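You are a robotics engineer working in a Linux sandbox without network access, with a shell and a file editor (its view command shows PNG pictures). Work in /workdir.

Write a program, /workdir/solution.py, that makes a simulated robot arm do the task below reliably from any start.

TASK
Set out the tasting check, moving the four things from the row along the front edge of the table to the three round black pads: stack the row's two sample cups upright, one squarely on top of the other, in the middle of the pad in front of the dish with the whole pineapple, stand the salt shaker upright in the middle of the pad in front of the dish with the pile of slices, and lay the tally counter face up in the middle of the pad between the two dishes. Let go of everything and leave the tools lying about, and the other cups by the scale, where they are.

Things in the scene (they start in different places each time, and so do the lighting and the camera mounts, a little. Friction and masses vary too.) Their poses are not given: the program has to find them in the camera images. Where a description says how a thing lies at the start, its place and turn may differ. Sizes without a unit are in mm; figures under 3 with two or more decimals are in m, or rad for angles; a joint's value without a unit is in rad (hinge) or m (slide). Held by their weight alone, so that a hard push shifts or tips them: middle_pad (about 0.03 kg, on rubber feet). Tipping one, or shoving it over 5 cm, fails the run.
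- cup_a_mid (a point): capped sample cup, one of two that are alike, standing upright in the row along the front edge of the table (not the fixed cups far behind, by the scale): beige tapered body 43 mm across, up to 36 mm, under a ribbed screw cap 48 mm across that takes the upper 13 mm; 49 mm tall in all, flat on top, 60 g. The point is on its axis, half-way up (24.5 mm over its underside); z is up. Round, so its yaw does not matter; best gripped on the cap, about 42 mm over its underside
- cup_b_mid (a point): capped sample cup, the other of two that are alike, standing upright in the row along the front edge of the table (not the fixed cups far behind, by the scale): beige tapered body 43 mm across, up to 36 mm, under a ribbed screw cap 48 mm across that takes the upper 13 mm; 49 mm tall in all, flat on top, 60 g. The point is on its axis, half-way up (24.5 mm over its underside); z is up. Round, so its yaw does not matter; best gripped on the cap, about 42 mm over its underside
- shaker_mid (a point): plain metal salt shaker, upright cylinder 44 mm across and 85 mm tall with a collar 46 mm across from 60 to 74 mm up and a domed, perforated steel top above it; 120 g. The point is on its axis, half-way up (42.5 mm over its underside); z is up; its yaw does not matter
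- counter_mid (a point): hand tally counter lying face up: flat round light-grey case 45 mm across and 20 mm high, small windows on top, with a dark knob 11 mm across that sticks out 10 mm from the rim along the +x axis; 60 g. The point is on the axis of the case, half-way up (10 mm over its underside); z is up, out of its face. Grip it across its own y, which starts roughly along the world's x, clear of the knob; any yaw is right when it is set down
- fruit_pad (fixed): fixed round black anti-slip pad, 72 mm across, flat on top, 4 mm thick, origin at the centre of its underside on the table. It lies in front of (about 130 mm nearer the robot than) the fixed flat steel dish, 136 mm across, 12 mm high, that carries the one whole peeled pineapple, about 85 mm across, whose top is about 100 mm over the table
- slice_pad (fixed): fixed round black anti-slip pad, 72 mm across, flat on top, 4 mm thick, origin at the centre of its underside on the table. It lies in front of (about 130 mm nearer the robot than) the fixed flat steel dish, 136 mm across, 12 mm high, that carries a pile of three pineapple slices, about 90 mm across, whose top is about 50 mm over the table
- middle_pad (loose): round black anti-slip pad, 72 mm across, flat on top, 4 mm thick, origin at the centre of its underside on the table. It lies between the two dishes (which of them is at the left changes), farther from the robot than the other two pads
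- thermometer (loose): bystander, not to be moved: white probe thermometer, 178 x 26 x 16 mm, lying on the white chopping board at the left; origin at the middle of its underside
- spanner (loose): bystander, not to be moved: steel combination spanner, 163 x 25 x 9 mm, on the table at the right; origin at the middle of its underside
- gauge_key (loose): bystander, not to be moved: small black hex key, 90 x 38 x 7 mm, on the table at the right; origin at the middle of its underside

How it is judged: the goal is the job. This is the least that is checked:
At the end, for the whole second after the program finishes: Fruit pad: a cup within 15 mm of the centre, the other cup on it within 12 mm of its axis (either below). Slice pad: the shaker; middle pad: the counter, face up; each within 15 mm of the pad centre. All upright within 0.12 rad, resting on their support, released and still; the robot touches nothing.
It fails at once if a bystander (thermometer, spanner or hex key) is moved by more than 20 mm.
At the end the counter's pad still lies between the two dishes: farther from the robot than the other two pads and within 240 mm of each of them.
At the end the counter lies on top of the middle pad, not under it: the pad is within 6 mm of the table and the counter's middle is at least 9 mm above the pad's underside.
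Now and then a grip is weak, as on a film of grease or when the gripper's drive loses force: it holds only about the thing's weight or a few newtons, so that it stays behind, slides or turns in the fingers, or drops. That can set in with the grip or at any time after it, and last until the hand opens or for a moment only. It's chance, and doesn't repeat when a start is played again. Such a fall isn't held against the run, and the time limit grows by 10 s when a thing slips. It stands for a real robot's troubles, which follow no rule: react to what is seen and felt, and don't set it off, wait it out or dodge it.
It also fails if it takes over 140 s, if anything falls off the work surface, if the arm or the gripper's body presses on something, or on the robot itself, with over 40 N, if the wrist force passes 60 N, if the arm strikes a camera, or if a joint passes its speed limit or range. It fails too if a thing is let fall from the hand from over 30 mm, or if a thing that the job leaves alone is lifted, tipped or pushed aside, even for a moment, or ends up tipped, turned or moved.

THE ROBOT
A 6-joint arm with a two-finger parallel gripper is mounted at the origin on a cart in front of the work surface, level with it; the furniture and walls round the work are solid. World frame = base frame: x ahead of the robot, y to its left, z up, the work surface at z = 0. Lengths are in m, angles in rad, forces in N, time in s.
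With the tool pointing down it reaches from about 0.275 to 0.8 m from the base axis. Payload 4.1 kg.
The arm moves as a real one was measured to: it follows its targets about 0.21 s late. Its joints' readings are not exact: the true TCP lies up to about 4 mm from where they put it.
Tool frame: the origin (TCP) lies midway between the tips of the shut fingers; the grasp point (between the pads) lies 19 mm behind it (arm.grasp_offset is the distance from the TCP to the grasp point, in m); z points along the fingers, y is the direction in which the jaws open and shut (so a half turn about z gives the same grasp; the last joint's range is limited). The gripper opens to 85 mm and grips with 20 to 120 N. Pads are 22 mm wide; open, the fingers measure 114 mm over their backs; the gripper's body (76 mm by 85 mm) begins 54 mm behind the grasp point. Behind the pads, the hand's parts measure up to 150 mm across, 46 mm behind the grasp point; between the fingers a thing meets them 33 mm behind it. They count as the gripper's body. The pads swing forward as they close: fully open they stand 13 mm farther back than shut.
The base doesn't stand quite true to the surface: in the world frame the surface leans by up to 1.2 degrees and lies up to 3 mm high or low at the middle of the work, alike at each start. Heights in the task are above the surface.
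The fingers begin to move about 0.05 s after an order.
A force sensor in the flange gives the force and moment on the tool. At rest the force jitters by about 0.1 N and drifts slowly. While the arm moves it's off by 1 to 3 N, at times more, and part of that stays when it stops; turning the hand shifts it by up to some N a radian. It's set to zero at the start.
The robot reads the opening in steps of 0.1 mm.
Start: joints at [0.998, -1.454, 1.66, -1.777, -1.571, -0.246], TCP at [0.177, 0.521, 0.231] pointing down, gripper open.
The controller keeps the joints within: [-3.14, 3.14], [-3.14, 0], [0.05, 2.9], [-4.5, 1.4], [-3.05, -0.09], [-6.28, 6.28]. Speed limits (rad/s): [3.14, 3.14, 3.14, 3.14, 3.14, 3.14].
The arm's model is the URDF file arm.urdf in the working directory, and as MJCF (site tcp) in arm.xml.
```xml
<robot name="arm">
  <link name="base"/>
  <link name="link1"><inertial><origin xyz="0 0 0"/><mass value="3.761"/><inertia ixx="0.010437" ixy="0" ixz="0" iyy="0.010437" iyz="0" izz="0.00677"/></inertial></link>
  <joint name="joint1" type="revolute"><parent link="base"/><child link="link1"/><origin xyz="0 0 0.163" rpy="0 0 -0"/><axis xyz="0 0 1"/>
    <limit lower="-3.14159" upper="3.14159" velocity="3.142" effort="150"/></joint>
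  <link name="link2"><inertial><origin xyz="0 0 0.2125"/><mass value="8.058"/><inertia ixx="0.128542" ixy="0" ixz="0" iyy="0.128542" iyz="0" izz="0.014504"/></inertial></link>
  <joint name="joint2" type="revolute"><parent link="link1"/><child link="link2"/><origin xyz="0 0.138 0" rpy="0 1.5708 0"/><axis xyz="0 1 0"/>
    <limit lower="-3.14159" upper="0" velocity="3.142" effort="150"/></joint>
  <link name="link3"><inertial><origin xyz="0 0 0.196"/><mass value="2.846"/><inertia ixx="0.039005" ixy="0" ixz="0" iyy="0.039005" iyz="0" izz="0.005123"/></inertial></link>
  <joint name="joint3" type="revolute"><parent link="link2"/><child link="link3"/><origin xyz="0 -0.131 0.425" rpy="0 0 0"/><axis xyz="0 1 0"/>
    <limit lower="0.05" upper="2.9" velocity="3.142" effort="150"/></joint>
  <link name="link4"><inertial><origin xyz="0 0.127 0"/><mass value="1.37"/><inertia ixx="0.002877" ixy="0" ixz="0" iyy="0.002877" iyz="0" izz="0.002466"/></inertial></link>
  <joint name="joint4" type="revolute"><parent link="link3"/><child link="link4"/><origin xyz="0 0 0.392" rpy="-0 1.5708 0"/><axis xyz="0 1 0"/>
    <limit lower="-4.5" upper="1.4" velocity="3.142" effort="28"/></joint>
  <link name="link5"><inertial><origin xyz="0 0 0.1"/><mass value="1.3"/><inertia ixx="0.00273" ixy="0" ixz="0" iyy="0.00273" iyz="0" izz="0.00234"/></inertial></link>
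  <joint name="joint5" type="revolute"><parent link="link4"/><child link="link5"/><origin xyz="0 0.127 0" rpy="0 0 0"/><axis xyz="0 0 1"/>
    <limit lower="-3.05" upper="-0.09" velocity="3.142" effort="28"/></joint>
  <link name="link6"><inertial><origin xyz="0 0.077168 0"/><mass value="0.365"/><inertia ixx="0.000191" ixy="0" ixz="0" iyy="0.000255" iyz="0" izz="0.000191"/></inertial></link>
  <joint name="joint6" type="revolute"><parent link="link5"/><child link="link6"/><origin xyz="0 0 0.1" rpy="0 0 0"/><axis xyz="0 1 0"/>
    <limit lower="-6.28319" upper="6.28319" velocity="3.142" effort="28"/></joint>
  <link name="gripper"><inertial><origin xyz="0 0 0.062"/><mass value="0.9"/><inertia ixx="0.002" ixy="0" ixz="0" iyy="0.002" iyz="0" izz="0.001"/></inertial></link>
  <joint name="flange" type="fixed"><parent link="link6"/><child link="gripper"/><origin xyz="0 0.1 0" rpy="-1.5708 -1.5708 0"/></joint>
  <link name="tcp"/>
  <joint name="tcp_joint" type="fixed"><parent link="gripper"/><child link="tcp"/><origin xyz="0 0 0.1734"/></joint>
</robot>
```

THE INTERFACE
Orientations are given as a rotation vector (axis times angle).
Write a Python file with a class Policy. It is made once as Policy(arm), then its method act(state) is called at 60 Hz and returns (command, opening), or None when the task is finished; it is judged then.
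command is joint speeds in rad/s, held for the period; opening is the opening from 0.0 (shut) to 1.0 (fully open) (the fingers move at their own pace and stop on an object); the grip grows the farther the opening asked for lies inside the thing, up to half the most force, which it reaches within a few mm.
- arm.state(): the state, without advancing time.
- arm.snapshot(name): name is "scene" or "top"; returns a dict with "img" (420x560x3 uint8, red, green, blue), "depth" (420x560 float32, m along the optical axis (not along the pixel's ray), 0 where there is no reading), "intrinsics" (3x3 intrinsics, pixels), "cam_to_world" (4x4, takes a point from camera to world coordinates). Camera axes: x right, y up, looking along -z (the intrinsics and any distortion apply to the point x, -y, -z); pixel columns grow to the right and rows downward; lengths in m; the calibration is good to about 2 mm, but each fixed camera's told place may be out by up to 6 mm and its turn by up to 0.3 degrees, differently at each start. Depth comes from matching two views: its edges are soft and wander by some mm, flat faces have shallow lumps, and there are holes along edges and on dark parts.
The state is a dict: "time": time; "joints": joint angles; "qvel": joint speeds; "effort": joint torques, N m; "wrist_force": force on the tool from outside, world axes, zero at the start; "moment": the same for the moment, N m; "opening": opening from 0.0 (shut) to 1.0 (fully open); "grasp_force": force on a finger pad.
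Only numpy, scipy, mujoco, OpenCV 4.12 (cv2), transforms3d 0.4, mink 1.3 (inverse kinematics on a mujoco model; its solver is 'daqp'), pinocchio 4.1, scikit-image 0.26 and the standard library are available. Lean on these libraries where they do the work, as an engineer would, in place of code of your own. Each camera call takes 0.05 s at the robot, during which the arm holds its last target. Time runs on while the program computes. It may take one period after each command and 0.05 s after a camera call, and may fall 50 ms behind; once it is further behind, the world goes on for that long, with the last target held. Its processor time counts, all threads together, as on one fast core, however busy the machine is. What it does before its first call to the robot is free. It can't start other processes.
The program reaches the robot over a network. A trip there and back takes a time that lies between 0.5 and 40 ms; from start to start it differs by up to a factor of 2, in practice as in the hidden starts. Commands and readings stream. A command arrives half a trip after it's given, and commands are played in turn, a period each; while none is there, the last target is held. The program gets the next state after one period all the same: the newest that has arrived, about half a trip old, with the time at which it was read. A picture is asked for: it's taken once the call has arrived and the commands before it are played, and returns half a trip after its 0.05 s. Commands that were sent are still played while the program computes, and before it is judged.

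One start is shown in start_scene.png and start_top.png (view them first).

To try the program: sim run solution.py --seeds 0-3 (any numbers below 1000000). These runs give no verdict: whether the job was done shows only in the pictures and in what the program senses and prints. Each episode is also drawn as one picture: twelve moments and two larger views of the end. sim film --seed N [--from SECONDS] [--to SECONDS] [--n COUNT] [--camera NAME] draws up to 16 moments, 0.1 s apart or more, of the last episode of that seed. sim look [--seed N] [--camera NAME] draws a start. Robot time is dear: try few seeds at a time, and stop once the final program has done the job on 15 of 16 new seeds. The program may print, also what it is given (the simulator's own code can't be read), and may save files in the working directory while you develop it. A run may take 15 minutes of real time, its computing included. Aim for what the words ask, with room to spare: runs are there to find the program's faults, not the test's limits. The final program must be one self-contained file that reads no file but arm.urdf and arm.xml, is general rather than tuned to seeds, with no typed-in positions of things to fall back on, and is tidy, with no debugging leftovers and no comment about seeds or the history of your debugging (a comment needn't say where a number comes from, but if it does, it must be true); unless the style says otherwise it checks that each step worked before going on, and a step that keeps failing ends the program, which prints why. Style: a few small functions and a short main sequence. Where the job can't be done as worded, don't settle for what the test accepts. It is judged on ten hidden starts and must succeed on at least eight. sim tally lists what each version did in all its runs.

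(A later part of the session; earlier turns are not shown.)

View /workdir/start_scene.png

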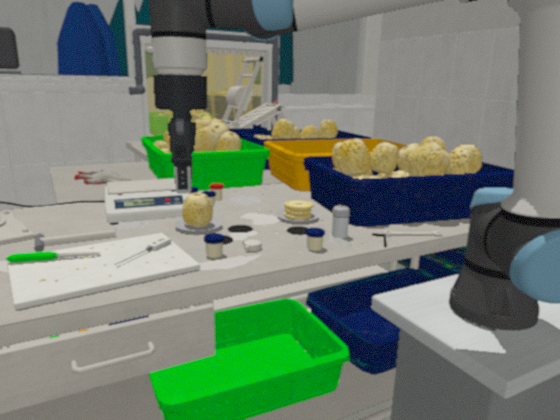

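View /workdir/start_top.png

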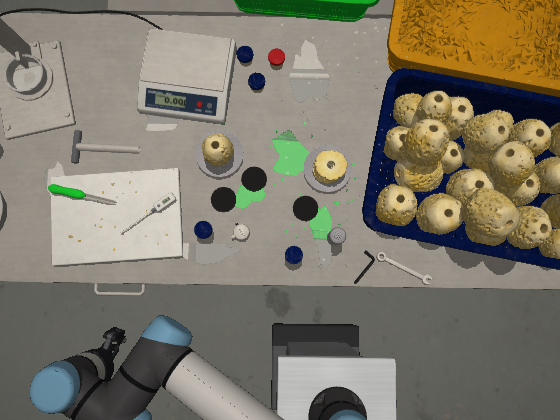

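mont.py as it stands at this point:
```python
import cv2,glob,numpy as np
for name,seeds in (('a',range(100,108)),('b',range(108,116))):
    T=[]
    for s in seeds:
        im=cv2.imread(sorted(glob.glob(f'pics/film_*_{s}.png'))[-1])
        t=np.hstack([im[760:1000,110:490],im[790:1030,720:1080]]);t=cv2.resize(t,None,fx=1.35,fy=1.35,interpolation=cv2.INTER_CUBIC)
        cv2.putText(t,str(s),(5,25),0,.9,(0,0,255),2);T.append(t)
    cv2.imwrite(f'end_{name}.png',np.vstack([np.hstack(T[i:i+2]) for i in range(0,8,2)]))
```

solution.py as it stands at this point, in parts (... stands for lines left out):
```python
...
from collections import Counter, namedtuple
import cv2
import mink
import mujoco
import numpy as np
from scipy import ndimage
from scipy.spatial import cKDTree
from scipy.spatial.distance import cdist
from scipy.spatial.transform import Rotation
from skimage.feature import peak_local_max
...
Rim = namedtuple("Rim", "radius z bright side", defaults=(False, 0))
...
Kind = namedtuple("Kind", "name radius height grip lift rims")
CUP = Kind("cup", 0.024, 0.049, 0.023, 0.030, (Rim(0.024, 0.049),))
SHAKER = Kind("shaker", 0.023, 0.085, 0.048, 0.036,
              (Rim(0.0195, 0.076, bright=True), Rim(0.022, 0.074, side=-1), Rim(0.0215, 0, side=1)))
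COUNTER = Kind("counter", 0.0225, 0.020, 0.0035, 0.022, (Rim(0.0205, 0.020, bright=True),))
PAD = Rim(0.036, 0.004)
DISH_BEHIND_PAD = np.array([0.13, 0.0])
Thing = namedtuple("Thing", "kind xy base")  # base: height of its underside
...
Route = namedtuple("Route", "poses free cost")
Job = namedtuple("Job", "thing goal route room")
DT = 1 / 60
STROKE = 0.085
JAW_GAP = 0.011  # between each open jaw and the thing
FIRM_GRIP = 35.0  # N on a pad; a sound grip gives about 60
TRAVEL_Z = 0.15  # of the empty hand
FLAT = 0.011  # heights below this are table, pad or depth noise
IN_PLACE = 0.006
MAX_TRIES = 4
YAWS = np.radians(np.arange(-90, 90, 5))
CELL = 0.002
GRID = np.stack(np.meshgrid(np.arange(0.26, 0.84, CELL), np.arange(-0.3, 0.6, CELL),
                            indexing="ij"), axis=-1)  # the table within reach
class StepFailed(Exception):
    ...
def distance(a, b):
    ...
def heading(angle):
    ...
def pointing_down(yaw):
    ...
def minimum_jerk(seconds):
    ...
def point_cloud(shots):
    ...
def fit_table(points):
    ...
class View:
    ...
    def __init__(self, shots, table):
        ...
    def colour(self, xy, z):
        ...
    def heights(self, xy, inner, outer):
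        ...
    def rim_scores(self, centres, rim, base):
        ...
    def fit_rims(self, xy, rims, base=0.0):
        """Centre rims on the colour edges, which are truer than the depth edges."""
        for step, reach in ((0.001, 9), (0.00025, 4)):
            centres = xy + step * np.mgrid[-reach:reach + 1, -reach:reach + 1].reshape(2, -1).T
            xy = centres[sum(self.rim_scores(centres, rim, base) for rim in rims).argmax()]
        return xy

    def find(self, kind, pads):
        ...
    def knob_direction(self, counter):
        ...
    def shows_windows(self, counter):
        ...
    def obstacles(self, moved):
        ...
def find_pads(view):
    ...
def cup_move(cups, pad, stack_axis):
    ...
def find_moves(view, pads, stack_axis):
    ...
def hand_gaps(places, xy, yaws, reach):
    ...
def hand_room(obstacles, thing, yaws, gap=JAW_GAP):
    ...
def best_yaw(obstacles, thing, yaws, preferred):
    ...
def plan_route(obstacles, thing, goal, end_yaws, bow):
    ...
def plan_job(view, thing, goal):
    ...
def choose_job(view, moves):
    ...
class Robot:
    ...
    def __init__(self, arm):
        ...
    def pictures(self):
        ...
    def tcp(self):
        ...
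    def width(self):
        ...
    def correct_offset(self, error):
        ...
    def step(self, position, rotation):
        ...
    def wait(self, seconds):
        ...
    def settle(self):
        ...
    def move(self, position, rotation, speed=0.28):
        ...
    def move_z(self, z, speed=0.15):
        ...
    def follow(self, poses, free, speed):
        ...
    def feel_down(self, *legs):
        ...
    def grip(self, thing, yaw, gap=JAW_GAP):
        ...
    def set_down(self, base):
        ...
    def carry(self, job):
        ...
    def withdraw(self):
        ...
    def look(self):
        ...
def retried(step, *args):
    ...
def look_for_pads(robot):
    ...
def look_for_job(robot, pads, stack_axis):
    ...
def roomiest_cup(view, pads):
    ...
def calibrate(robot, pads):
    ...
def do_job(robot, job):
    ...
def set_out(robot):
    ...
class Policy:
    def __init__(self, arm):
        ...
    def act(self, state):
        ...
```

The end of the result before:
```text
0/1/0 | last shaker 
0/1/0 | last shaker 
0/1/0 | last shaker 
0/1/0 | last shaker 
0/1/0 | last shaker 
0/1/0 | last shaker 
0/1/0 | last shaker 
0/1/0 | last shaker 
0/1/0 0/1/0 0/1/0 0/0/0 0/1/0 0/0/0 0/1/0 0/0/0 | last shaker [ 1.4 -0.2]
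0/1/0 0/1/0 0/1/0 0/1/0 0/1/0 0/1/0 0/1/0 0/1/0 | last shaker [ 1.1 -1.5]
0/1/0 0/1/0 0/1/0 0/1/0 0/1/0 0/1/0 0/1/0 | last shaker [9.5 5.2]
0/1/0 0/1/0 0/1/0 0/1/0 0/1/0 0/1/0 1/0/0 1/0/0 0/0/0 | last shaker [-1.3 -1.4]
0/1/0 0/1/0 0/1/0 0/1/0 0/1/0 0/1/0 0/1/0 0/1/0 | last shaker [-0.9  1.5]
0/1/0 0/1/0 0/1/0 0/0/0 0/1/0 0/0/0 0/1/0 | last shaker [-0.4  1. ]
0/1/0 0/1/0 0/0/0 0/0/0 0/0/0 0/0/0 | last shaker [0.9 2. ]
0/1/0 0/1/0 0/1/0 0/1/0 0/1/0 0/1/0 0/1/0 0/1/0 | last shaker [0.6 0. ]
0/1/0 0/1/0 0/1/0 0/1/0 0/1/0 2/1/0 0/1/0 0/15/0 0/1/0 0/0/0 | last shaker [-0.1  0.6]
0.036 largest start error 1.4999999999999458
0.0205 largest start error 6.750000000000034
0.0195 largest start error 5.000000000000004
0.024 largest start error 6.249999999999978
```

```bash
cd /workdir; sed -i 's/((0.001, 9), /((0.001, 10), /' solution.py; cat solution.py
```

```text
"""Set out the tasting check: cups, salt shaker and tally counter onto their pads.

The arm parks, looks through the top camera, moves one thing that is not yet in its place,
and looks again, until a look shows everything in place. Positions are in the table frame
(z = height over the surface), in metres; a yaw is the direction in which the jaws open.
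"""
from collections import Counter, namedtuple

import cv2
import mink
import mujoco
import numpy as np
from scipy import ndimage
from scipy.spatial import cKDTree
from scipy.spatial.distance import cdist
from scipy.spatial.transform import Rotation
from skimage.feature import peak_local_max

# A round edge that shows from above. bright: lighter inside than outside; side: only the
# half towards the camera (1) or away from it (-1) shows, or all of it (0).
Rim = namedtuple("Rim", "radius z bright side", defaults=(False, 0))
# grip: height of the TCP over the underside; lift: room kept under the thing while it is
# carried, so that it is not dragged if it slides in the fingers.
Kind = namedtuple("Kind", "name radius height grip lift rims")
CUP = Kind("cup", 0.024, 0.049, 0.023, 0.030, (Rim(0.024, 0.049),))
SHAKER = Kind("shaker", 0.023, 0.085, 0.048, 0.036,
              (Rim(0.0195, 0.076, bright=True), Rim(0.022, 0.074, side=-1), Rim(0.0215, 0, side=1)))
COUNTER = Kind("counter", 0.0225, 0.020, 0.0035, 0.022, (Rim(0.0205, 0.020, bright=True),))
PAD = Rim(0.036, 0.004)
DISH_BEHIND_PAD = np.array([0.13, 0.0])

Thing = namedtuple("Thing", "kind xy base")  # base: height of its underside
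# poses: rows of TCP x, y, z, yaw; free: at which of them the thing could be put down.
Route = namedtuple("Route", "poses free cost")
Job = namedtuple("Job", "thing goal route room")

DT = 1 / 60
STROKE = 0.085
JAW_GAP = 0.011  # between each open jaw and the thing
FIRM_GRIP = 35.0  # N on a pad; a sound grip gives about 60
TRAVEL_Z = 0.15  # of the empty hand
FLAT = 0.011  # heights below this are table, pad or depth noise
IN_PLACE = 0.006
MAX_TRIES = 4
YAWS = np.radians(np.arange(-90, 90, 5))
CELL = 0.002
GRID = np.stack(np.meshgrid(np.arange(0.26, 0.84, CELL), np.arange(-0.3, 0.6, CELL),
                            indexing="ij"), axis=-1)  # the table within reach


class StepFailed(Exception):
    """A step did not work; the message says why."""


def distance(a, b):
    return np.linalg.norm(np.subtract(a, b), axis=-1)


def heading(angle):
    return np.stack([np.cos(angle), np.sin(angle)], axis=-1)


def pointing_down(yaw):
    return Rotation.from_euler("xz", [np.pi, yaw + np.pi / 2])


def minimum_jerk(seconds):
    """The share of a move that is done after each period."""
    t = np.linspace(0, 1, round(max(seconds, 0.45) / DT) + 1)[1:]
    return t ** 3 * (10 - 15 * t + 6 * t * t)


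# ---------------------------------------------------------------- seeing

def point_cloud(shots):
    """World points over the grid, from the mean depth of several pictures."""
    depths = np.array([shot["depth"] for shot in shots])
    readings = (depths > 0).sum(axis=0)
    v, u = np.nonzero(readings)
    depth = depths.sum(axis=0)[v, u] / readings[v, u]
    k, pose = shots[0]["intrinsics"], shots[0]["cam_to_world"]
    rays = np.c_[(u - k[0, 2]) / k[0, 0], (k[1, 2] - v) / k[1, 1], -np.ones(len(u))]
    points = (rays * depth[:, None]) @ pose[:3, :3].T + pose[:3, 3]
    low, high = [*GRID[0, 0] - 0.01, -1.0], [*GRID[-1, -1] + 0.01, 0.3]
    return points[np.all((points > low) & (points < high), axis=1)]


def fit_table(points):
    """The transform from the table frame to the world."""
    terms, plane = np.c_[points[:, :2], np.ones(len(points))], np.zeros(3)
    for band in (0.03, 0.012, 0.006, 0.004, 0.004, 0.004):
        near = abs(terms @ plane - points[:, 2]) < band
        plane = np.linalg.lstsq(terms[near], points[near, 2], rcond=None)[0]
    table = np.eye(4)
    table[:3, :3] = Rotation.align_vectors([[*-plane[:2], 1]], [[0, 0, 1]])[0].as_matrix()
    table[2, 3] = plane[2]
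    return table


class View:
    """One look from the top camera, as height and colour maps over GRID."""

    def __init__(self, shots, table):
        self.image = np.mean([shot["img"] for shot in shots], axis=0, dtype=np.float32)
        self.intrinsics = shots[0]["intrinsics"]
        self.to_camera = np.linalg.inv(shots[0]["cam_to_world"]) @ table
        self.camera_xy = np.linalg.inv(self.to_camera)[:2, 3]
        points = (point_cloud(shots) - table[:3, 3]) @ table[:3, :3]
        nearest = cKDTree(points[:, :2]).query(GRID)[1]
        self.height = height = ndimage.median_filter(points[nearest, 2], 5)
        rgb = self.colour(GRID, height)
        red, green, blue = np.moveaxis(rgb, 2, 0)
        navy = (blue > red + 15) & (blue > 1.25 * green)
        self.light = rgb.mean(axis=2)
        self.masks = {CUP: navy & (height > 0.03),
                      SHAKER: ~navy & (height > 0.06),
                      COUNTER: (height > FLAT) & (height < 0.034)}

    def colour(self, xy, z):
        """The picture's colours at a 2-D array of table points."""
        points = np.dstack([xy, np.broadcast_to(z, xy.shape[:2])])
        points = points @ self.to_camera[:3, :3].T + self.to_camera[:3, 3]
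        k = self.intrinsics
        pixels = points[..., :2] / points[..., 2:] * [-k[0, 0], k[1, 1]] + k[:2, 2]
        return cv2.remap(self.image, pixels.astype(np.float32), None, cv2.INTER_LINEAR)

    def heights(self, xy, inner, outer):
        away = distance(GRID, xy)
        return self.height[(away >= inner) & (away < outer)]

    def rim_scores(self, centres, rim, base):
        """How clearly a rim shows in the picture, for each of some nearby centres."""
        ring = heading(np.linspace(0, 2 * np.pi, 48, endpoint=False))
        ring = ring[rim.side * ring @ (self.camera_xy - centres.mean(axis=0)) >= 0]
        inside, outside = (self.colour(centres[:, None] + ring * radius, base + rim.z)
                           for radius in (rim.radius - 0.0015, rim.radius + 0.0015))
        edge = np.sqrt(distance(inside, outside))
        if rim.bright:
            edge *= np.sign((inside - outside).sum(axis=2))
        return edge.mean(axis=1)

    def fit_rims(self, xy, rims, base=0.0):
        """Centre rims on the colour edges, which are truer than the depth edges."""
        for step, reach in ((0.001, 10), (0.00025, 4)):
            centres = xy + step * np.mgrid[-reach:reach + 1, -reach:reach + 1].reshape(2, -1).T
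            xy = centres[sum(self.rim_scores(centres, rim, base) for rim in rims).argmax()]
        return xy

    def find(self, kind, pads):
        """Upright things of a kind, fullest first: free discs of its colour and height."""
        inset = CELL * ndimage.distance_transform_edt(ndimage.binary_closing(self.masks[kind]))
        things = []
        for i, j in peak_local_max(inset, 11, 0.55 * kind.radius, exclude_border=22):
            xy = GRID[i, j]
            top = np.median(self.heights(xy, 0, 0.012))
            base = PAD.z if distance(list(pads.values()), xy).min() < PAD.radius else 0.0
            if kind is CUP and top > 1.5 * CUP.height:
                base += CUP.height
            around = self.heights(xy, kind.radius + 0.012, kind.radius + 0.02)
            typical, high = np.percentile(around, [50, 75])
            free = typical < 0.009 and high < top - 0.45 * kind.height
            if free and abs(base + kind.height - top) < 0.008:
                blob = GRID[self.masks[kind] & (distance(GRID, xy) < kind.radius + 0.008)]
                things.append(Thing(kind, self.fit_rims(blob.mean(axis=0), kind.rims, base), base))
        return things

    def knob_direction(self, counter):
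        """The counter's knob shows light, with a dark stud a quarter turn clockwise of it."""
        angles = np.radians(np.arange(0, 360, 5))
        radii = counter.kind.radius + np.array([0.003, 0.004, 0.005])
        ring = counter.xy + radii[:, None, None] * heading(angles)
        light = self.colour(ring, counter.base + 0.012).mean(axis=(0, 2))
        light -= ndimage.median_filter(light, 13, mode="wrap")
        score = light - np.roll(light, len(angles) // 4)
        return angles[ndimage.uniform_filter1d(score, 3, mode="wrap").argmax()]

    def shows_windows(self, counter):
        spots = ndimage.black_tophat(self.light, 7) / (self.light + 1)
        return spots[distance(GRID, counter.xy) < 0.013].max() > 0.05

    def obstacles(self, moved):
        """Places and heights of all that stands on the table, but for the thing to be moved."""
        own = distance(GRID, moved.xy) < moved.kind.radius + 0.015
        height = np.where(own, np.minimum(self.height, moved.base), self.height)[::2, ::2]
        return GRID[::2, ::2][height > FLAT], height[height > FLAT]


def find_pads(view):
    """The pad centre for each kind of thing."""
    away = CELL * np.hypot(*np.mgrid[-22:23, -22:23])
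    disc, ring = away < PAD.radius, (away >= PAD.radius) & (away < PAD.radius + 0.008)
    contrast = cv2.filter2D(np.log(view.light + 10), -1, ring / ring.sum() - disc / disc.sum())
    flat = ndimage.maximum_filter(abs(view.height), 21) < 0.015
    peaks = peak_local_max(contrast * flat, 20, threshold_abs=0.35, num_peaks=3)
    if len(peaks) < 3:
        raise StepFailed(f"saw {len(peaks)} pads instead of 3")
    right, middle, left = sorted((view.fit_rims(GRID[i, j], [PAD]) for i, j in peaks),
                                 key=lambda xy: xy[1])
    slices, fruit = sorted((right, left), key=lambda xy: np.percentile(
        view.heights(xy + DISH_BEHIND_PAD, 0, 0.06), 90))
    return {CUP: fruit, SHAKER: slices, COUNTER: middle}


def cup_move(cups, pad, stack_axis):
    """The cup to see to next and its goal: first the pad, then the top of the other cup."""
    cups = sorted(cups, key=lambda cup: distance(cup.xy, pad))
    stacked = len(cups) == 1 and cups[0].base >= CUP.height
    if len(cups) != 2 and not stacked:
        raise StepFailed(f"saw {len(cups)} upright cups instead of 2")
    off_centre = distance(cups[0].xy, pad)
    if stacked and off_centre < PAD.radius:
        return cups[0], Thing(CUP, stack_axis, PAD.z + CUP.height)
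    if off_centre < IN_PLACE:
        return cups[1], Thing(CUP, cups[0].xy, PAD.z + CUP.height)
    return cups[0], Thing(CUP, pad, PAD.z)


def find_moves(view, pads, stack_axis):
    """(thing, goal) for each thing that is out of place and whose turn has come."""
    moves = [cup_move(view.find(CUP, pads), pads[CUP], stack_axis)]
    for kind in (COUNTER, SHAKER):
        things = view.find(kind, pads)
        if not things:
            raise StepFailed(f"saw no upright {kind.name}")
        if kind is COUNTER and not view.shows_windows(things[0]):
            raise StepFailed("the counter does not lie face up")
        moves.append((things[0], Thing(kind, pads[kind], PAD.z)))
    return [(thing, goal) for thing, goal in moves if distance(thing.xy, goal.xy) >= IN_PLACE]


# ---------------------------------------------------------------- planning

def hand_gaps(places, xy, yaws, reach):
    """For each part of the hand: its underside over the TCP, and its gaps [pose, place]."""
    relative = places - np.reshape(xy, (-1, 1, 2))
    along, across = (abs((relative * heading(yaws + turn)[:, None]).sum(axis=2))
                     for turn in (0, np.pi / 2))
    fingers, links, body = (reach + 0.015, 0.014, -0.008), (0.075, 0.02, 0.03), (0.043, 0.038, 0.06)
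    for half_length, half_width, underside in (fingers, links, body):
        yield underside, np.maximum(along - half_length, across - half_width)


def hand_room(obstacles, thing, yaws, gap=JAW_GAP):
    """For each yaw, the sideways room round a thing and the open hand on it, up to 25 mm."""
    (places, heights), kind = obstacles, thing.kind
    own_gaps = cdist(np.broadcast_to(thing.xy, (len(yaws), 2)), places) - kind.radius
    parts = [(0.008 - kind.grip, own_gaps), *hand_gaps(places, thing.xy, yaws, kind.radius + gap)]
    return np.min([gaps[:, heights > thing.base + kind.grip + underside].min(axis=1, initial=0.025)
                   for underside, gaps in parts], axis=0)


def best_yaw(obstacles, thing, yaws, preferred):
    room = hand_room(obstacles, thing, yaws)
    best = (room - 0.003 * abs(yaws - preferred)).argmax()
    return yaws[best], room[best]


def plan_route(obstacles, thing, goal, end_yaws, bow):
    """A way from thing to goal, bowed to one side, as low as the obstacles allow."""
    kind, t = thing.kind, np.linspace(0, 1, 30)[:, None]
    way = goal.xy - thing.xy
    xy = thing.xy + t * way + 4 * t * (1 - t) * bow * np.array([-way[1], way[0]])
    yaws = np.linspace(*end_yaws, len(xy))
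    near = cdist(obstacles[0], xy).min(axis=1) < 0.1
    places, heights = obstacles[0][near], obstacles[1][near]
    under = (heights * (cdist(xy, places) < kind.radius + 0.014)).max(axis=1, initial=PAD.z)
    z = under + kind.grip + kind.lift
    for underside, gaps in hand_gaps(places, xy, yaws, kind.radius):
        z = np.maximum(z, ((heights - underside) * (gaps < 0.01)).max(axis=1, initial=0))
    z = (z - 1.5 * np.maximum(cdist(xy, xy) - 0.015, 0)).max(axis=1)
    free = hand_room((places, heights), Thing(kind, xy, 0), yaws) > 0.008
    towards_edge = min(thing.xy[0], goal.xy[0]) - xy[:, 0].min()
    detour = distance(xy[1:], xy[:-1]).sum() - distance(thing.xy, goal.xy)
    cost = z.max() - kind.grip - kind.lift + 0.15 * detour + 2 * towards_edge
    return Route(np.c_[xy, z, yaws], free, cost)


def plan_job(view, thing, goal):
    obstacles = view.obstacles(thing)
    yaws, preferred = YAWS, 0.0
    if thing.kind is COUNTER:
        preferred = view.knob_direction(thing) % np.pi - np.pi / 2
        yaws = preferred + np.radians(np.arange(-35, 36, 5))
    pick_yaw, pick_room = best_yaw(obstacles, thing, yaws, preferred)
    place_yaw, place_room = best_yaw(obstacles, goal, YAWS, pick_yaw)
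    routes = (plan_route(obstacles, thing, goal, (pick_yaw, place_yaw), bow)
              for bow in np.linspace(-0.4, 0.4, 9))
    return Job(thing, goal, min(routes, key=lambda route: route.cost), min(pick_room, place_room))


def choose_job(view, moves):
    """Jobs with room for the hand come first, then those with the lowest way."""
    job = max((plan_job(view, *move) for move in moves),
              key=lambda job: (min(job.room, 0.01), -job.route.cost))
    if job.room < -0.005:
        raise StepFailed(f"no room for the hand to move the {job.thing.kind.name}")
    return job


# ---------------------------------------------------------------- moving

class Robot:
    """Motions are generators that yield one (joint speeds, opening) command a period."""

    def __init__(self, arm):
        self.arm = arm
        model = mujoco.MjModel.from_xml_path("arm.xml")
        self.target = mink.Configuration(model)
        self.task = mink.FrameTask("tcp", "site", position_cost=1.0, orientation_cost=1.0)
        self.limits = [mink.ConfigurationLimit(model),
                       mink.VelocityLimit(model, {f"joint{i}": 2.6 for i in range(1, 7)})]
        self.state = arm.state()
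        self.target.update(self.state["joints"])
        self.table = fit_table(point_cloud(self.pictures()))
        self.offset = np.zeros(3)  # from a point as the camera sees it to where the arm finds it
        self.position, self.rotation = self.parking = self.tcp()
        self.jaws = STROKE
        self.held = None
        self.felt_weak = False

    def pictures(self):
        return [self.arm.snapshot("top") for _ in range(4)]

    def tcp(self):
        """Position and rotation of the TCP by the joints' readings."""
        joints = mink.Configuration(self.target.model, self.state["joints"])
        pose = joints.get_transform_frame_to_world("tcp", "site").as_matrix()
        pose = np.linalg.inv(self.table) @ pose
        return pose[:3, 3] - self.offset, Rotation.from_matrix(pose[:3, :3])

    def width(self):
        return self.state["opening"] * STROKE

    def correct_offset(self, error):
        self.offset = self.offset + error
        self.position = self.position - error

    def step(self, position, rotation):
        """The command that takes the target to a pose; also watches the grip."""
        if self.held:
            self.felt_weak |= self.state["grasp_force"] < FIRM_GRIP
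            if self.width() < 2 * self.held.radius - 0.007:
                raise StepFailed(f"the {self.held.name} slipped out of the fingers")
        self.position, self.rotation = position, rotation
        pose = np.eye(4)
        pose[:3, :3], pose[:3, 3] = rotation.as_matrix(), position + self.offset
        self.task.set_target(mink.SE3.from_matrix(self.table @ pose))
        speeds = mink.solve_ik(self.target, [self.task], DT, "daqp", 1e-8, limits=self.limits)
        self.target.integrate_inplace(speeds, DT)
        return speeds, self.jaws / STROKE

    def wait(self, seconds):
        for _ in range(round(seconds / DT)):
            yield self.step(self.position, self.rotation)

    def settle(self):
        """Wait for the arm to catch up with its target."""
        for _ in range(90):
            if abs(self.state["joints"] - self.target.q).max() < 0.002:
                return
            yield from self.wait(DT)
        raise StepFailed("the arm did not reach its target")

    def move(self, position, rotation, speed=0.28):
        start, first = self.position, self.rotation
        turn = (rotation * first.inv()).as_rotvec()
        seconds = max(distance(position, start) / speed, np.linalg.norm(turn))
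        for share in minimum_jerk(seconds):
            yield self.step(start + share * (position - start),
                            Rotation.from_rotvec(share * turn) * first)

    def move_z(self, z, speed=0.15):
        yield from self.move(np.r_[self.position[:2], z], self.rotation, speed)

    def follow(self, poses, free, speed):
        """Carry along poses. If the grip weakens, stop at the next free one and return False."""
        steps = distance(poses[1:, :3], poses[:-1, :3]) + speed * abs(np.diff(poses[:, 3]))
        along = np.r_[0, steps.cumsum()]
        for covered in along[-1] * minimum_jerk(along[-1] / speed):
            if self.felt_weak and np.interp(covered, along, free) == 1:
                return False
            *position, yaw = (np.interp(covered, along, column) for column in poses.T)
            yield self.step(np.array(position), pointing_down(yaw))
        return True

    def feel_down(self, *legs):
        """Go down (to height, at speed) legs; stop at a touch and return its height, or None."""
        yield from self.settle()
        forces = [self.state["wrist_force"][2]]
        for z, speed in legs:
            while self.position[2] > z:
                yield self.step(self.position - [0, 0, speed * DT], self.rotation)
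                forces.append(self.state["wrist_force"][2])
                if forces[-1] > np.median(forces[-60:]) + 3.5:
                    touch = self.tcp()[0][2]
                    yield self.step(np.r_[self.position[:2], touch + 0.0003], self.rotation)
                    return touch
        return None

    def grip(self, thing, yaw, gap=JAW_GAP):
        """Come down round a thing, close gently and check that it has the right width."""
        kind = thing.kind
        self.jaws = min(2 * (kind.radius + gap), STROKE)
        yield from self.move(np.r_[thing.xy, TRAVEL_Z], pointing_down(yaw))
        yield from self.move_z(thing.base + kind.height)
        if (yield from self.feel_down((thing.base + kind.grip, 0.025))) is not None:
            raise StepFailed(f"the fingers met something on the way down to the {kind.name}")
        yield from self.settle()
        while self.jaws > 2 * kind.radius - 0.01:
            self.jaws -= 0.04 * DT
            yield from self.wait(DT)
        yield from self.wait(0.15)
        if not -0.005 < self.width() - 2 * kind.radius < 0.003:
            raise StepFailed(f"closed to {1000 * self.width():.0f} mm on the {kind.name}")

    def set_down(self, base):
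        """Lower the held thing until it is felt to stand."""
        z = base + self.held.grip
        if self.position[2] > z + self.held.lift + 0.005:
            yield from self.move_z(z + self.held.lift, speed=0.08)
        touch = yield from self.feel_down((z + 0.003, 0.016), (z - 0.008, 0.006))
        if touch is None and not self.felt_weak:  # a weak grip slides before a touch is felt
            raise StepFailed(f"did not feel the {self.held.name} touch down")
        yield from self.wait(0.3)

    def carry(self, job):
        """Take the gripped thing to its goal, or put it down early if the grip weakens."""
        self.held, self.felt_weak = job.thing.kind, False
        poses, free, _ = job.route
        lift = np.array([[*self.position, poses[0, 3]], poses[0]])
        if not (yield from self.follow(lift, [True, True], 0.06)):
            yield from self.set_down(job.thing.base)
        elif not (yield from self.follow(poses, free, 0.12)):
            yield from self.set_down(PAD.z)
        else:
            yield from self.set_down(job.goal.base)
            return
        raise StepFailed(f"the grip on the {self.held.name} went weak, so it was put down")

    def withdraw(self):
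        """Let go and rise clear."""
        width = self.width()
        self.held, self.jaws = None, min(max(self.jaws, width + 2 * JAW_GAP), STROKE)
        yield from self.wait(0.3)
        yield from self.move_z(TRAVEL_Z)

    def look(self):
        if distance(self.position, self.parking[0]) > 0.02:
            yield from self.move(*self.parking, speed=0.3)
        yield from self.wait(0.15)
        return View(self.pictures(), self.table)


# ---------------------------------------------------------------- the task

def retried(step, *args):
    """Run a step until it works, or give up after MAX_TRIES."""
    for tries_left in reversed(range(MAX_TRIES)):
        try:
            return (yield from step(*args))
        except StepFailed as failure:
            if not tries_left:
                raise
            print(f"Trying again: {failure}.")


def look_for_pads(robot):
    return find_pads((yield from robot.look()))


def look_for_job(robot, pads, stack_axis):
    """The next job, or None when everything is in its place."""
    view = yield from robot.look()
    pads[COUNTER] = view.fit_rims(pads[COUNTER], [PAD])  # this pad is loose
    moves = find_moves(view, pads, stack_axis)
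    return choose_job(view, moves) if moves else None


def roomiest_cup(view, pads):
    """The cup, and two yaws at right angles, with the most room for the wide-open hand."""
    options = []
    for cup in view.find(CUP, pads):
        room = hand_room(view.obstacles(cup), cup, YAWS, gap=STROKE / 2 - CUP.radius)
        both_ways = np.minimum(*np.split(room, 2))
        options.append((both_ways.max(), YAWS[both_ways.argmax()], cup))
    if not options:
        raise StepFailed("saw no upright cup")
    _, yaw, cup = max(options, key=lambda option: option[0])
    return cup, (yaw + np.pi / 2, yaw)


def calibrate(robot, pads):
    """Tie the camera to the arm: touch a cup's top, centre it in the jaws both ways, look."""
    cup, yaws = roomiest_cup((yield from robot.look()), pads)
    top = cup.base + CUP.height
    robot.jaws = 0.0
    try:
        yield from robot.move(np.r_[cup.xy, TRAVEL_Z], pointing_down(yaws[0]))
        yield from robot.move_z(top + 0.015)
        touch = yield from robot.feel_down((top - 0.02, 0.009))
        if touch is None:
            raise StepFailed("did not feel the top of the cup")
        robot.correct_offset([0, 0, touch - top])
        yield from robot.move_z(TRAVEL_Z)
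        for yaw in yaws:
            yield from robot.grip(cup, yaw, gap=STROKE)
            yield from robot.withdraw()
    except StepFailed:
        yield from robot.withdraw()
        raise
    view = yield from robot.look()
    errors = [cup.xy - seen.xy for seen in view.find(CUP, pads)
              if distance(cup.xy, seen.xy) < 0.025]
    if not errors:
        raise StepFailed("the cup is no longer where the fingers left it")
    robot.correct_offset([*errors[0], 0])


def do_job(robot, job):
    """One try at a job; the next look tells how it went."""
    try:
        yield from robot.grip(job.thing, job.route.poses[0, 3])
        yield from robot.carry(job)
    except StepFailed as failure:
        print(f"At {robot.state['time']:.0f} s: {failure}.")
    yield from robot.withdraw()


def set_out(robot):
    pads = yield from retried(look_for_pads, robot)
    yield from retried(calibrate, robot, pads)
    stack_axis, tries = pads[CUP], Counter()
    while job := (yield from retried(look_for_job, robot, pads, stack_axis)):
        if job.goal.base > CUP.height:
            stack_axis = job.goal.xy
        name = job.thing.kind.name
        tries[name, job.goal.base] += 1
        if tries[name, job.goal.base] > MAX_TRIES:
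            raise StepFailed(f"the {name} is still out of place after {MAX_TRIES} tries")
        print(f"Moving the {name} by {1000 * distance(job.thing.xy, job.goal.xy):.0f} mm.")
        yield from do_job(robot, job)
    print("Done: everything was seen in its place.")


class Policy:
    def __init__(self, arm):
        self.robot = Robot(arm)
        self.commands = set_out(self.robot)

    def act(self, state):
        self.robot.state = state
        try:
            return next(self.commands, None)
        except StepFailed as failure:
            print(f"Stopped: {failure}.")
            return None
```

```bash
cd /workdir; sim run solution.py --seeds 111 | grep -v drawn; sim run solution.py --seeds 200-207 | grep -v drawn
```

```text
seed 111: ran (88.42 s, 2.27 s of it while the program computed)
  peaks (forces smoothed over 0.04 s; joint_speed as a share of its limit): {'wrist_N': 11.22, 'joint_speed': 0.68}
  printed:
    Moving the cup by 140 mm.
    Moving the shaker by 197 mm.
    Moving the counter by 263 mm.
    Moving the cup by 291 mm.
    At 70 s: the grip on the cup went weak, so it was put down.
    Moving the cup by 291 mm.
    Done: everything was seen in its place.
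1 run
seed 200: ran (81.35 s, 1.88 s of it while the program computed)
  peaks (forces smoothed over 0.04 s; joint_speed as a share of its limit): {'wrist_N': 15.35, 'joint_speed': 0.6}
  printed:
    Moving the counter by 241 mm.
    Moving the shaker by 309 mm.
    Moving the cup by 187 mm.
    Moving the cup by 310 mm.
    Done: everything was seen in its place.
seed 201: ran (80.3 s, 2.03 s of it while the program computed)
  peaks (forces smoothed over 0.04 s; joint_speed as a share of its limit): {'wrist_N': 18.11, 'joint_speed': 0.78}
  printed:
    Moving the counter by 251 mm.
    Moving the cup by 187 mm.
    Moving the shaker by 175 mm.
    Moving the cup by 230 mm.
    Done: everything was seen in its place.
seed 202: ran (80.05 s, 1.82 s of it while the program computed)
  peaks (forces smoothed over 0.04 s; joint_speed as a share of its limit): {'wrist_N': 12.9, 'joint_speed': 0.73}
  printed:
    Moving the cup by 131 mm.
    Moving the counter by 206 mm.
    Moving the shaker by 234 mm.
    Moving the cup by 288 mm.
    Done: everything was seen in its place.
seed 203: ran (78.36 s, 1.99 s of it while the program computed)
  peaks (forces smoothed over 0.04 s; joint_speed as a share of its limit): {'wrist_N': 14.85, 'joint_speed': 0.76}
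  printed:
    Moving the cup by 157 mm.
    Moving the shaker by 117 mm.
    Moving the counter by 265 mm.
    Moving the cup by 225 mm.
    Done: everything was seen in its place.
seed 204: ran (78.24 s, 1.91 s of it while the program computed)
  peaks (forces smoothed over 0.04 s; joint_speed as a share of its limit): {'wrist_N': 12.73, 'joint_speed': 0.71}
  printed:
    Moving the cup by 139 mm.
    Moving the shaker by 177 mm.
    Moving the counter by 281 mm.
    Moving the cup by 314 mm.
    Done: everything was seen in its place.
seed 205: ran (92.17 s, 2.31 s of it while the program computed)
  peaks (forces smoothed over 0.04 s; joint_speed as a share of its limit): {'wrist_N': 18.29, 'joint_speed': 0.75}
  printed:
    Moving the cup by 108 mm.
    Moving the shaker by 160 mm.
    Moving the counter by 210 mm.
    Moving the cup by 150 mm.
    At 73 s: the grip on the cup went weak, so it was put down.
    Moving the cup by 146 mm.
    Done: everything was seen in its place.
seed 206: ran (81.29 s, 1.65 s of it while the program computed)
  peaks (forces smoothed over 0.04 s; joint_speed as a share of its limit): {'wrist_N': 18.24, 'joint_speed': 0.57}
  printed:
    Moving the shaker by 169 mm.
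    Moving the counter by 341 mm.
    Moving the cup by 220 mm.
    Moving the cup by 375 mm.
    Done: everything was seen in its place.
seed 207: ran (90.45 s, 2.56 s of it while the program computed)
  peaks (forces smoothed over 0.04 s; joint_speed as a share of its limit): {'wrist_N': 16.86, 'joint_speed': 0.76}
  printed:
    Moving the cup by 129 mm.
    Moving the counter by 228 mm.
    Moving the shaker by 248 mm.
    Moving the cup by 229 mm.
    At 72 s: the grip on the cup went weak, so it was put down.
    Moving the cup by 230 mm.
    Done: everything was seen in its place.
8 run
```

```bash
cd /workdir; sim run solution.py --seeds 208-215 | grep -v drawn; sed -i 's/range(100,108)/range(200,208)/; s/range(108,116)/range(208,216)/' mont.py; python mont.py; sim tally solution.py
```

View /workdir/end_a.png

View /workdir/end_b.png

```text
seed 208: ran (79.21 s, 1.91 s of it while the program computed)
  peaks (forces smoothed over 0.04 s; joint_speed as a share of its limit): {'wrist_N': 19.74, 'joint_speed': 0.57}
  printed:
    Moving the shaker by 195 mm.
    Moving the counter by 186 mm.
    Moving the cup by 142 mm.
    Moving the cup by 199 mm.
    Done: everything was seen in its place.
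seed 209: ran (89.28 s, 2.19 s of it while the program computed)
  peaks (forces smoothed over 0.04 s; joint_speed as a share of its limit): {'wrist_N': 12.81, 'joint_speed': 0.57}
  printed:
    Moving the cup by 136 mm.
    At 28 s: the grip on the cup went weak, so it was put down.
    Moving the counter by 223 mm.
    Moving the cup by 137 mm.
    Moving the shaker by 225 mm.
    Moving the cup by 314 mm.
    Done: everything was seen in its place.
seed 210: ran (88.03 s, 2.08 s of it while the program computed)
  peaks (forces smoothed over 0.04 s; joint_speed as a share of its limit): {'wrist_N': 17.31, 'joint_speed': 0.59}
  printed:
    Moving the shaker by 94 mm.
    Moving the counter by 160 mm.
    Moving the cup by 185 mm.
    At 58 s: the grip on the cup went weak, so it was put down.
    Moving the cup by 25 mm.
    Moving the cup by 209 mm.
    Done: everything was seen in its place.
seed 211: ran (98.41 s, 2.7 s of it while the program computed)
  peaks (forces smoothed over 0.04 s; joint_speed as a share of its limit): {'wrist_N': 18.54, 'joint_speed': 0.65}
  printed:
    Moving the counter by 189 mm.
    At 26 s: the grip on the counter went weak, so it was put down.
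    Moving the cup by 201 mm.
    Moving the counter by 188 mm.
    At 50 s: the grip on the counter went weak, so it was put down.
    Moving the counter by 186 mm.
    Moving the shaker by 271 mm.
    Moving the cup by 267 mm.
    Done: everything was seen in its place.
seed 212: ran (80.25 s, 2.05 s of it while the program computed)
  peaks (forces smoothed over 0.04 s; joint_speed as a share of its limit): {'wrist_N': 12.44, 'joint_speed': 0.66}
  printed:
    Moving the cup by 161 mm.
    Moving the counter by 295 mm.
    Moving the shaker by 264 mm.
    Moving the cup by 253 mm.
    Done: everything was seen in its place.
seed 213: ran (79.95 s, 2.1 s of it while the program computed)
  peaks (forces smoothed over 0.04 s; joint_speed as a share of its limit): {'wrist_N': 16.68, 'joint_speed': 0.57}
  printed:
    Moving the counter by 235 mm.
    Moving the cup by 176 mm.
    Moving the shaker by 188 mm.
    Moving the cup by 233 mm.
    Done: everything was seen in its place.
seed 214: ran (78.38 s, 1.82 s of it while the program computed)
  peaks (forces smoothed over 0.04 s; joint_speed as a share of its limit): {'wrist_N': 16.69, 'joint_speed': 0.69}
  printed:
    Moving the shaker by 140 mm.
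    Moving the counter by 200 mm.
    Moving the cup by 161 mm.
    Moving the cup by 216 mm.
    Done: everything was seen in its place.
seed 215: ran (81.63 s, 2.2 s of it while the program computed)
  peaks (forces smoothed over 0.04 s; joint_speed as a share of its limit): {'wrist_N': 16.95, 'joint_speed': 0.61}
  printed:
    Moving the counter by 244 mm.
    Moving the cup by 138 mm.
    Moving the shaker by 299 mm.
    Moving the cup by 396 mm.
    Done: everything was seen in its place.
8 run
version 1, grab.py: 8 runs, on seeds 0-7; peak wrist force 0 N, highest fall 0 mm, largest shift of a thing to be left alone 0 mm
version 2, probe.py: 1 runs, on seeds 2; peak wrist force 39 N, highest fall 0 mm, largest shift of a thing to be left alone 0 mm
version 3, dev.py: 3 runs, on seeds 0-2; peak wrist force 18 N, highest fall 0 mm, largest shift of a thing to be left alone 0 mm
version 4, dev.py: 6 runs, on seeds 3-8; peak wrist force 18 N, highest fall 0 mm, largest shift of a thing to be left alone 0 mm
version 5, solution.py: 16 runs, on seeds 100-115; peak wrist force 29 N, highest fall 0 mm, largest shift of a thing to be left alone 0 mm
version 6, dev.py: 1 runs, on seeds 111; peak wrist force 11 N, highest fall 0 mm, largest shift of a thing to be left alone 0 mm
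version 7, solution.py as it stands: 17 runs, on seeds 111,200-215; peak wrist force 20 N, highest fall 0 mm, largest shift of a thing to be left alone 0 mm
```

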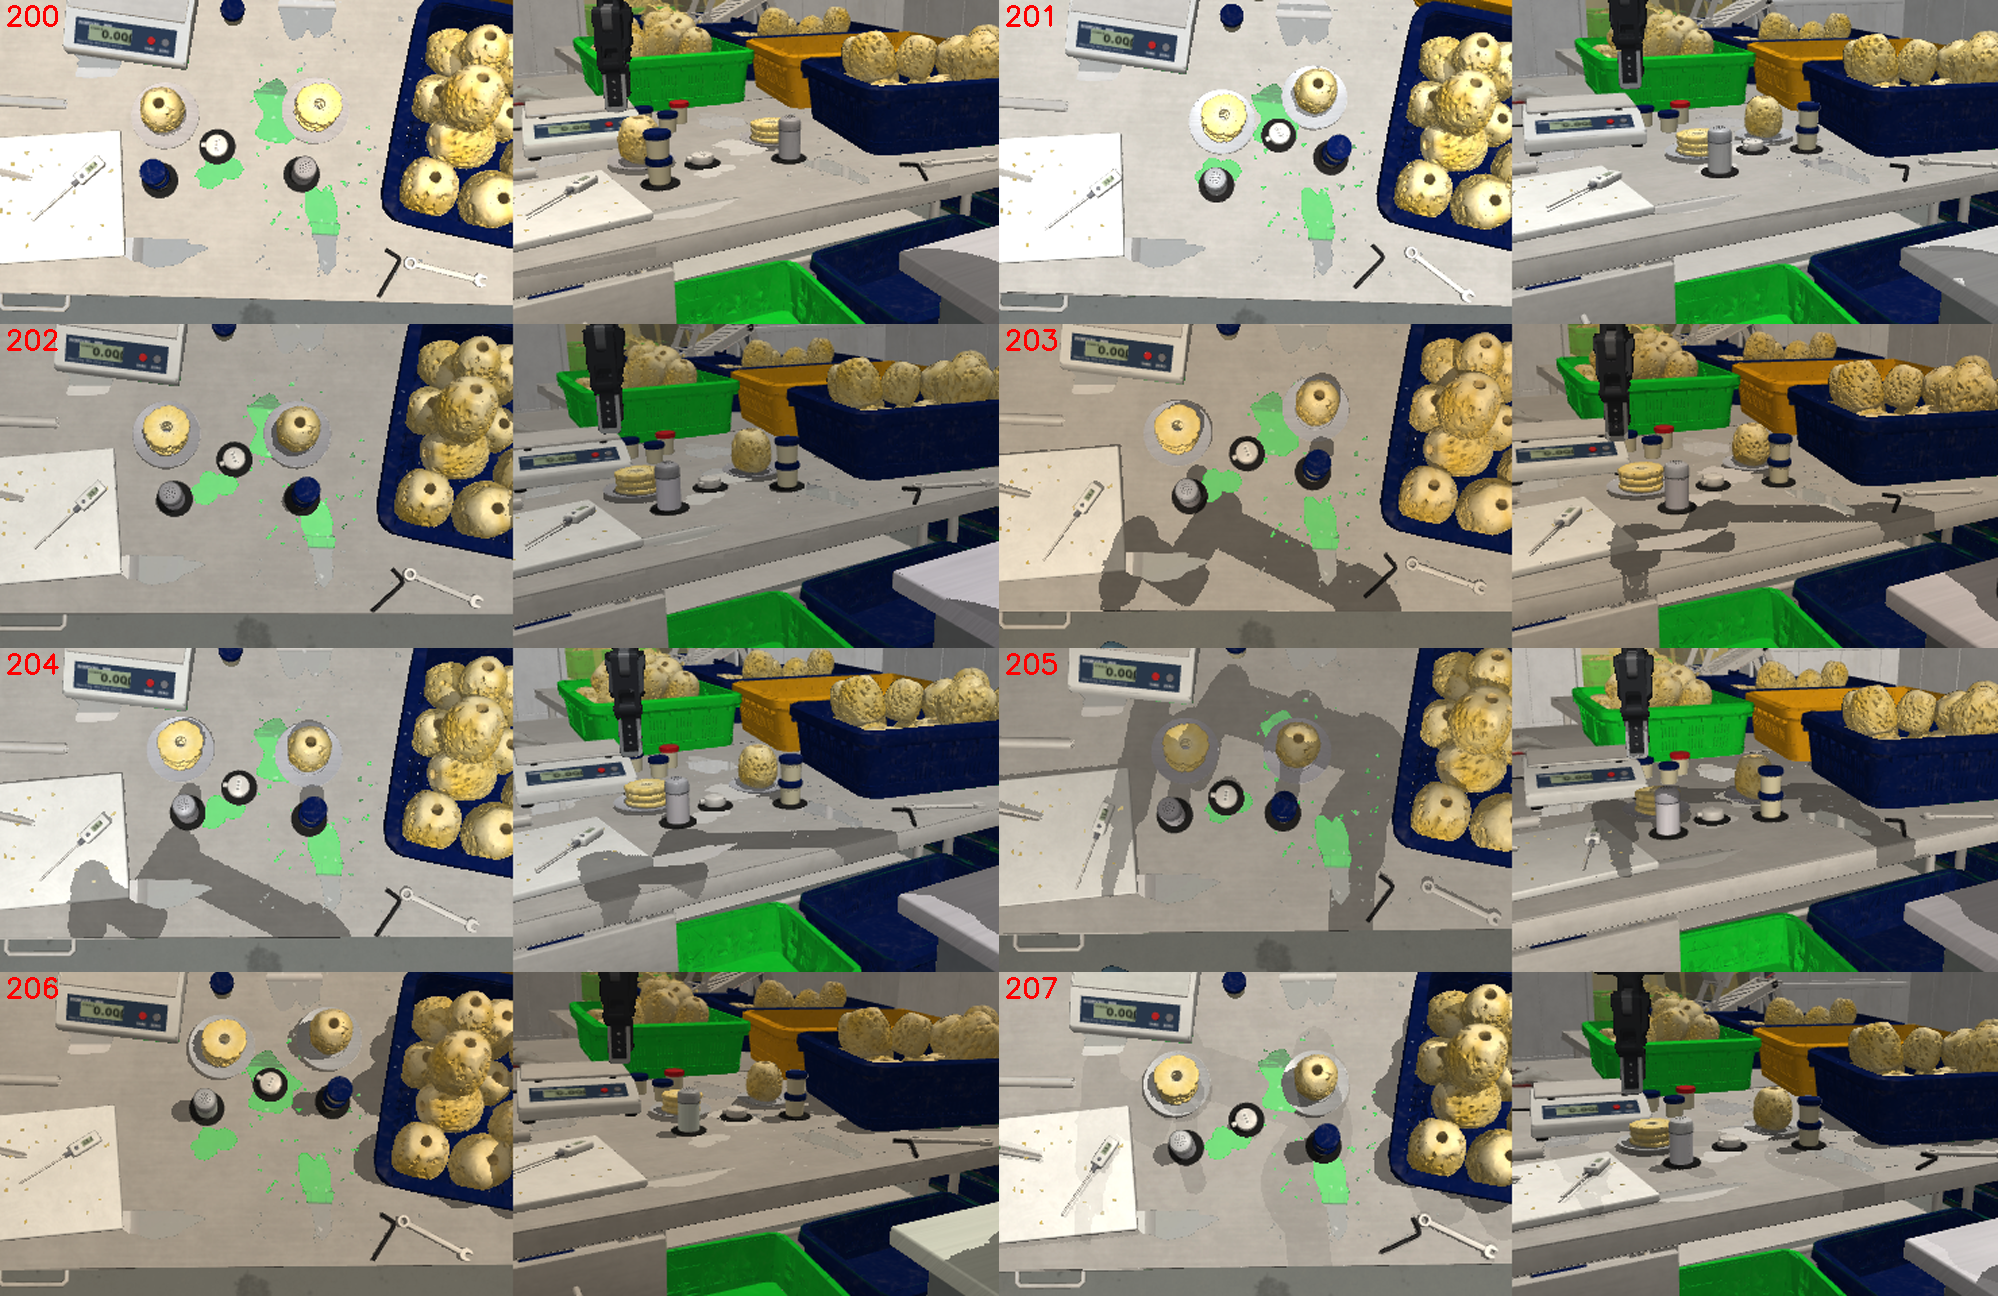

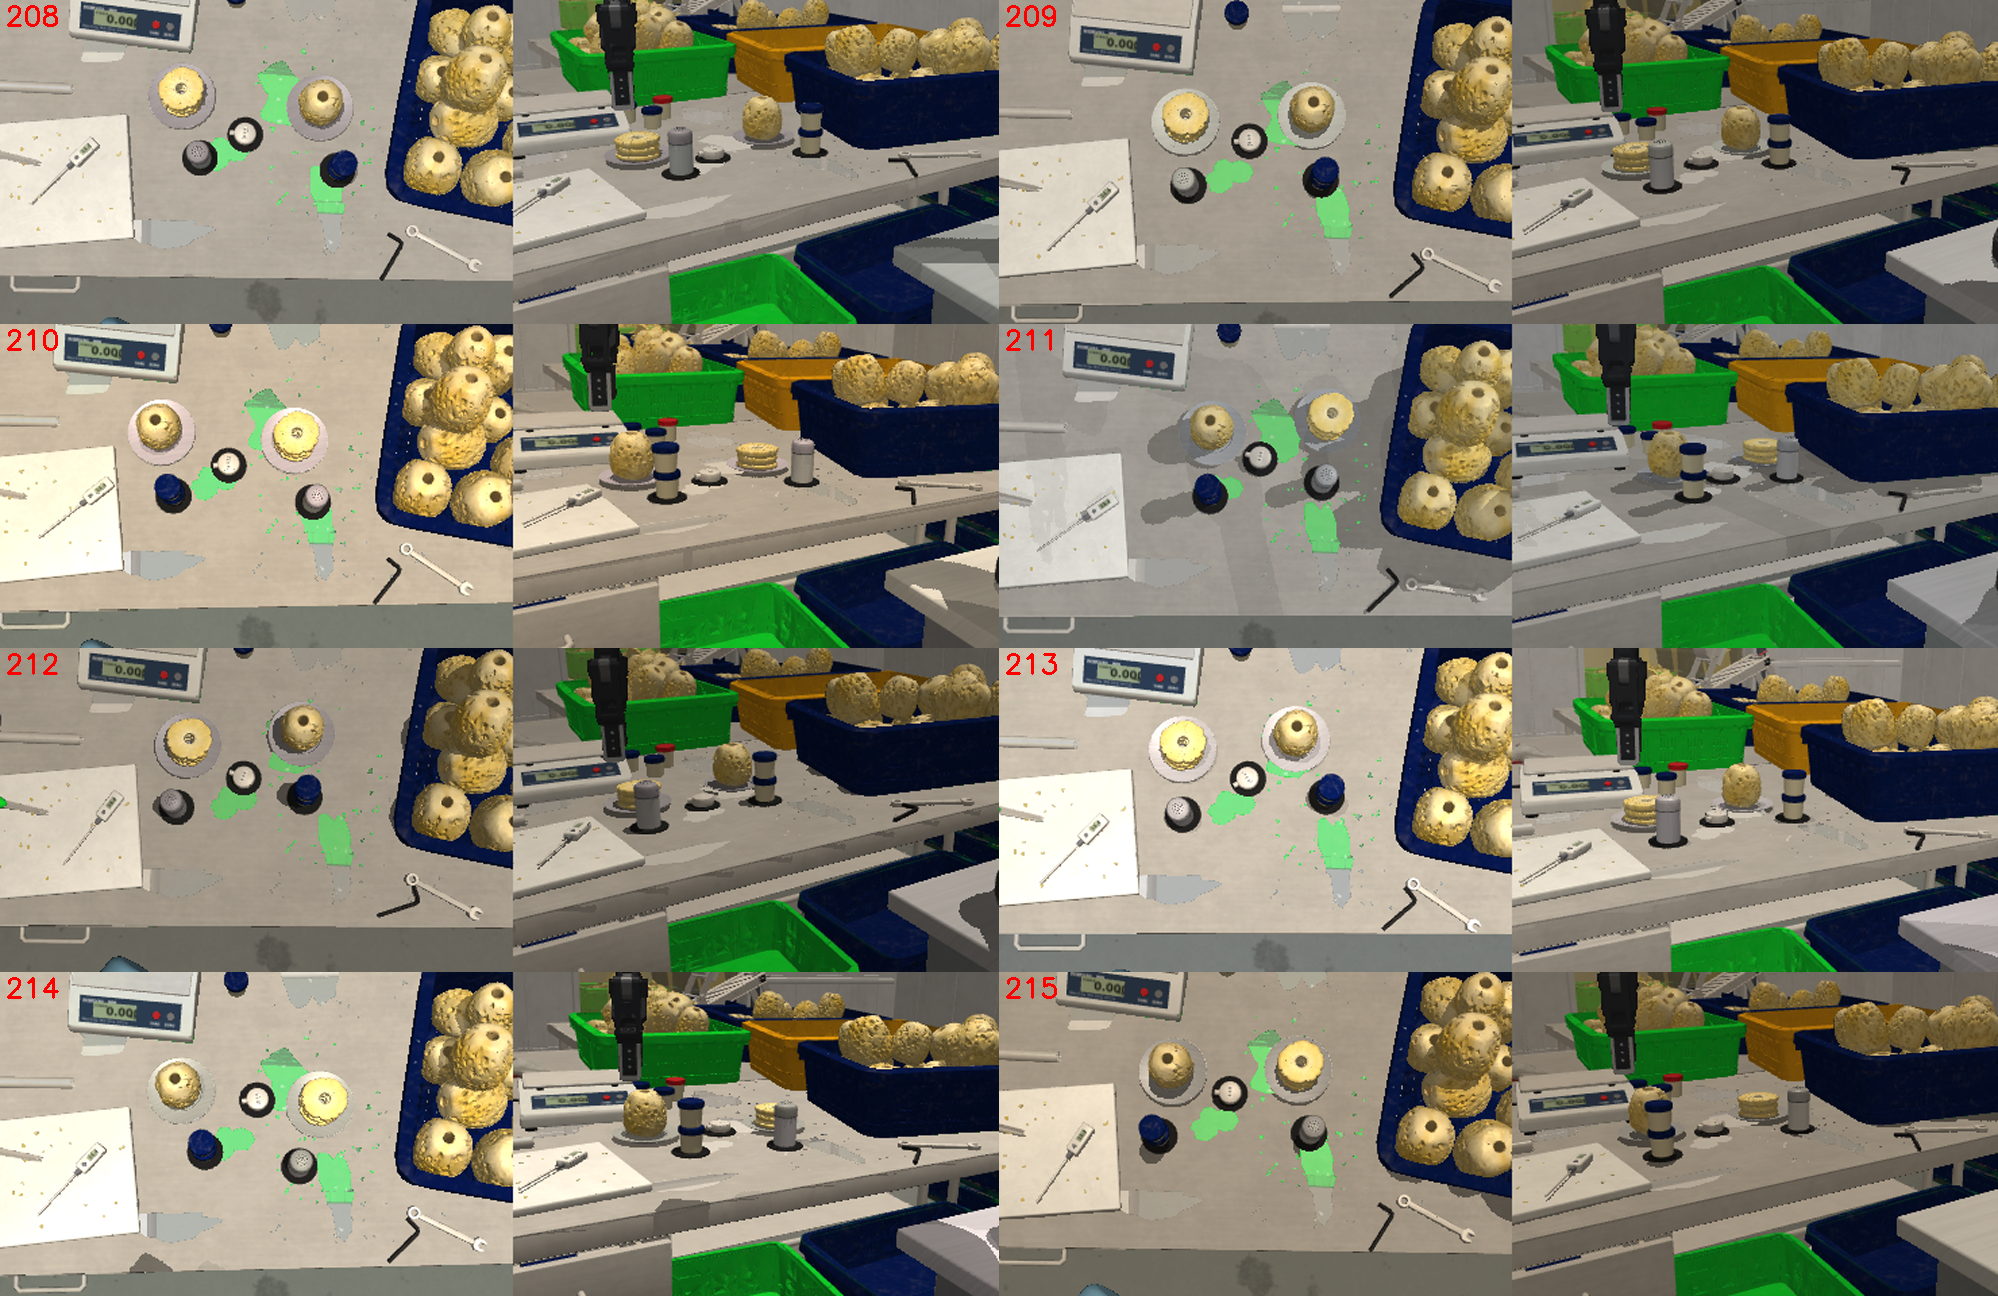

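```bash
cd /workdir; rm -rf data logs old __pycache__ an.py dev.py grab.py mont.py off*.py perc.py prev.py probe.py probe.pkl hand.pkl tail.py v.py v2.py v3.py t.png s.png end_?.png; ls; sim tally solution.py | tail -1
```

```text
arm.urdf
arm.xml
pics
solution.py
start_scene.png
start_top.png
version 7, solution.py as it stands: 17 runs, on seeds 111,200-215; peak wrist force 20 N, highest fall 0 mm, largest shift of a thing to be left alone 0 mm
```

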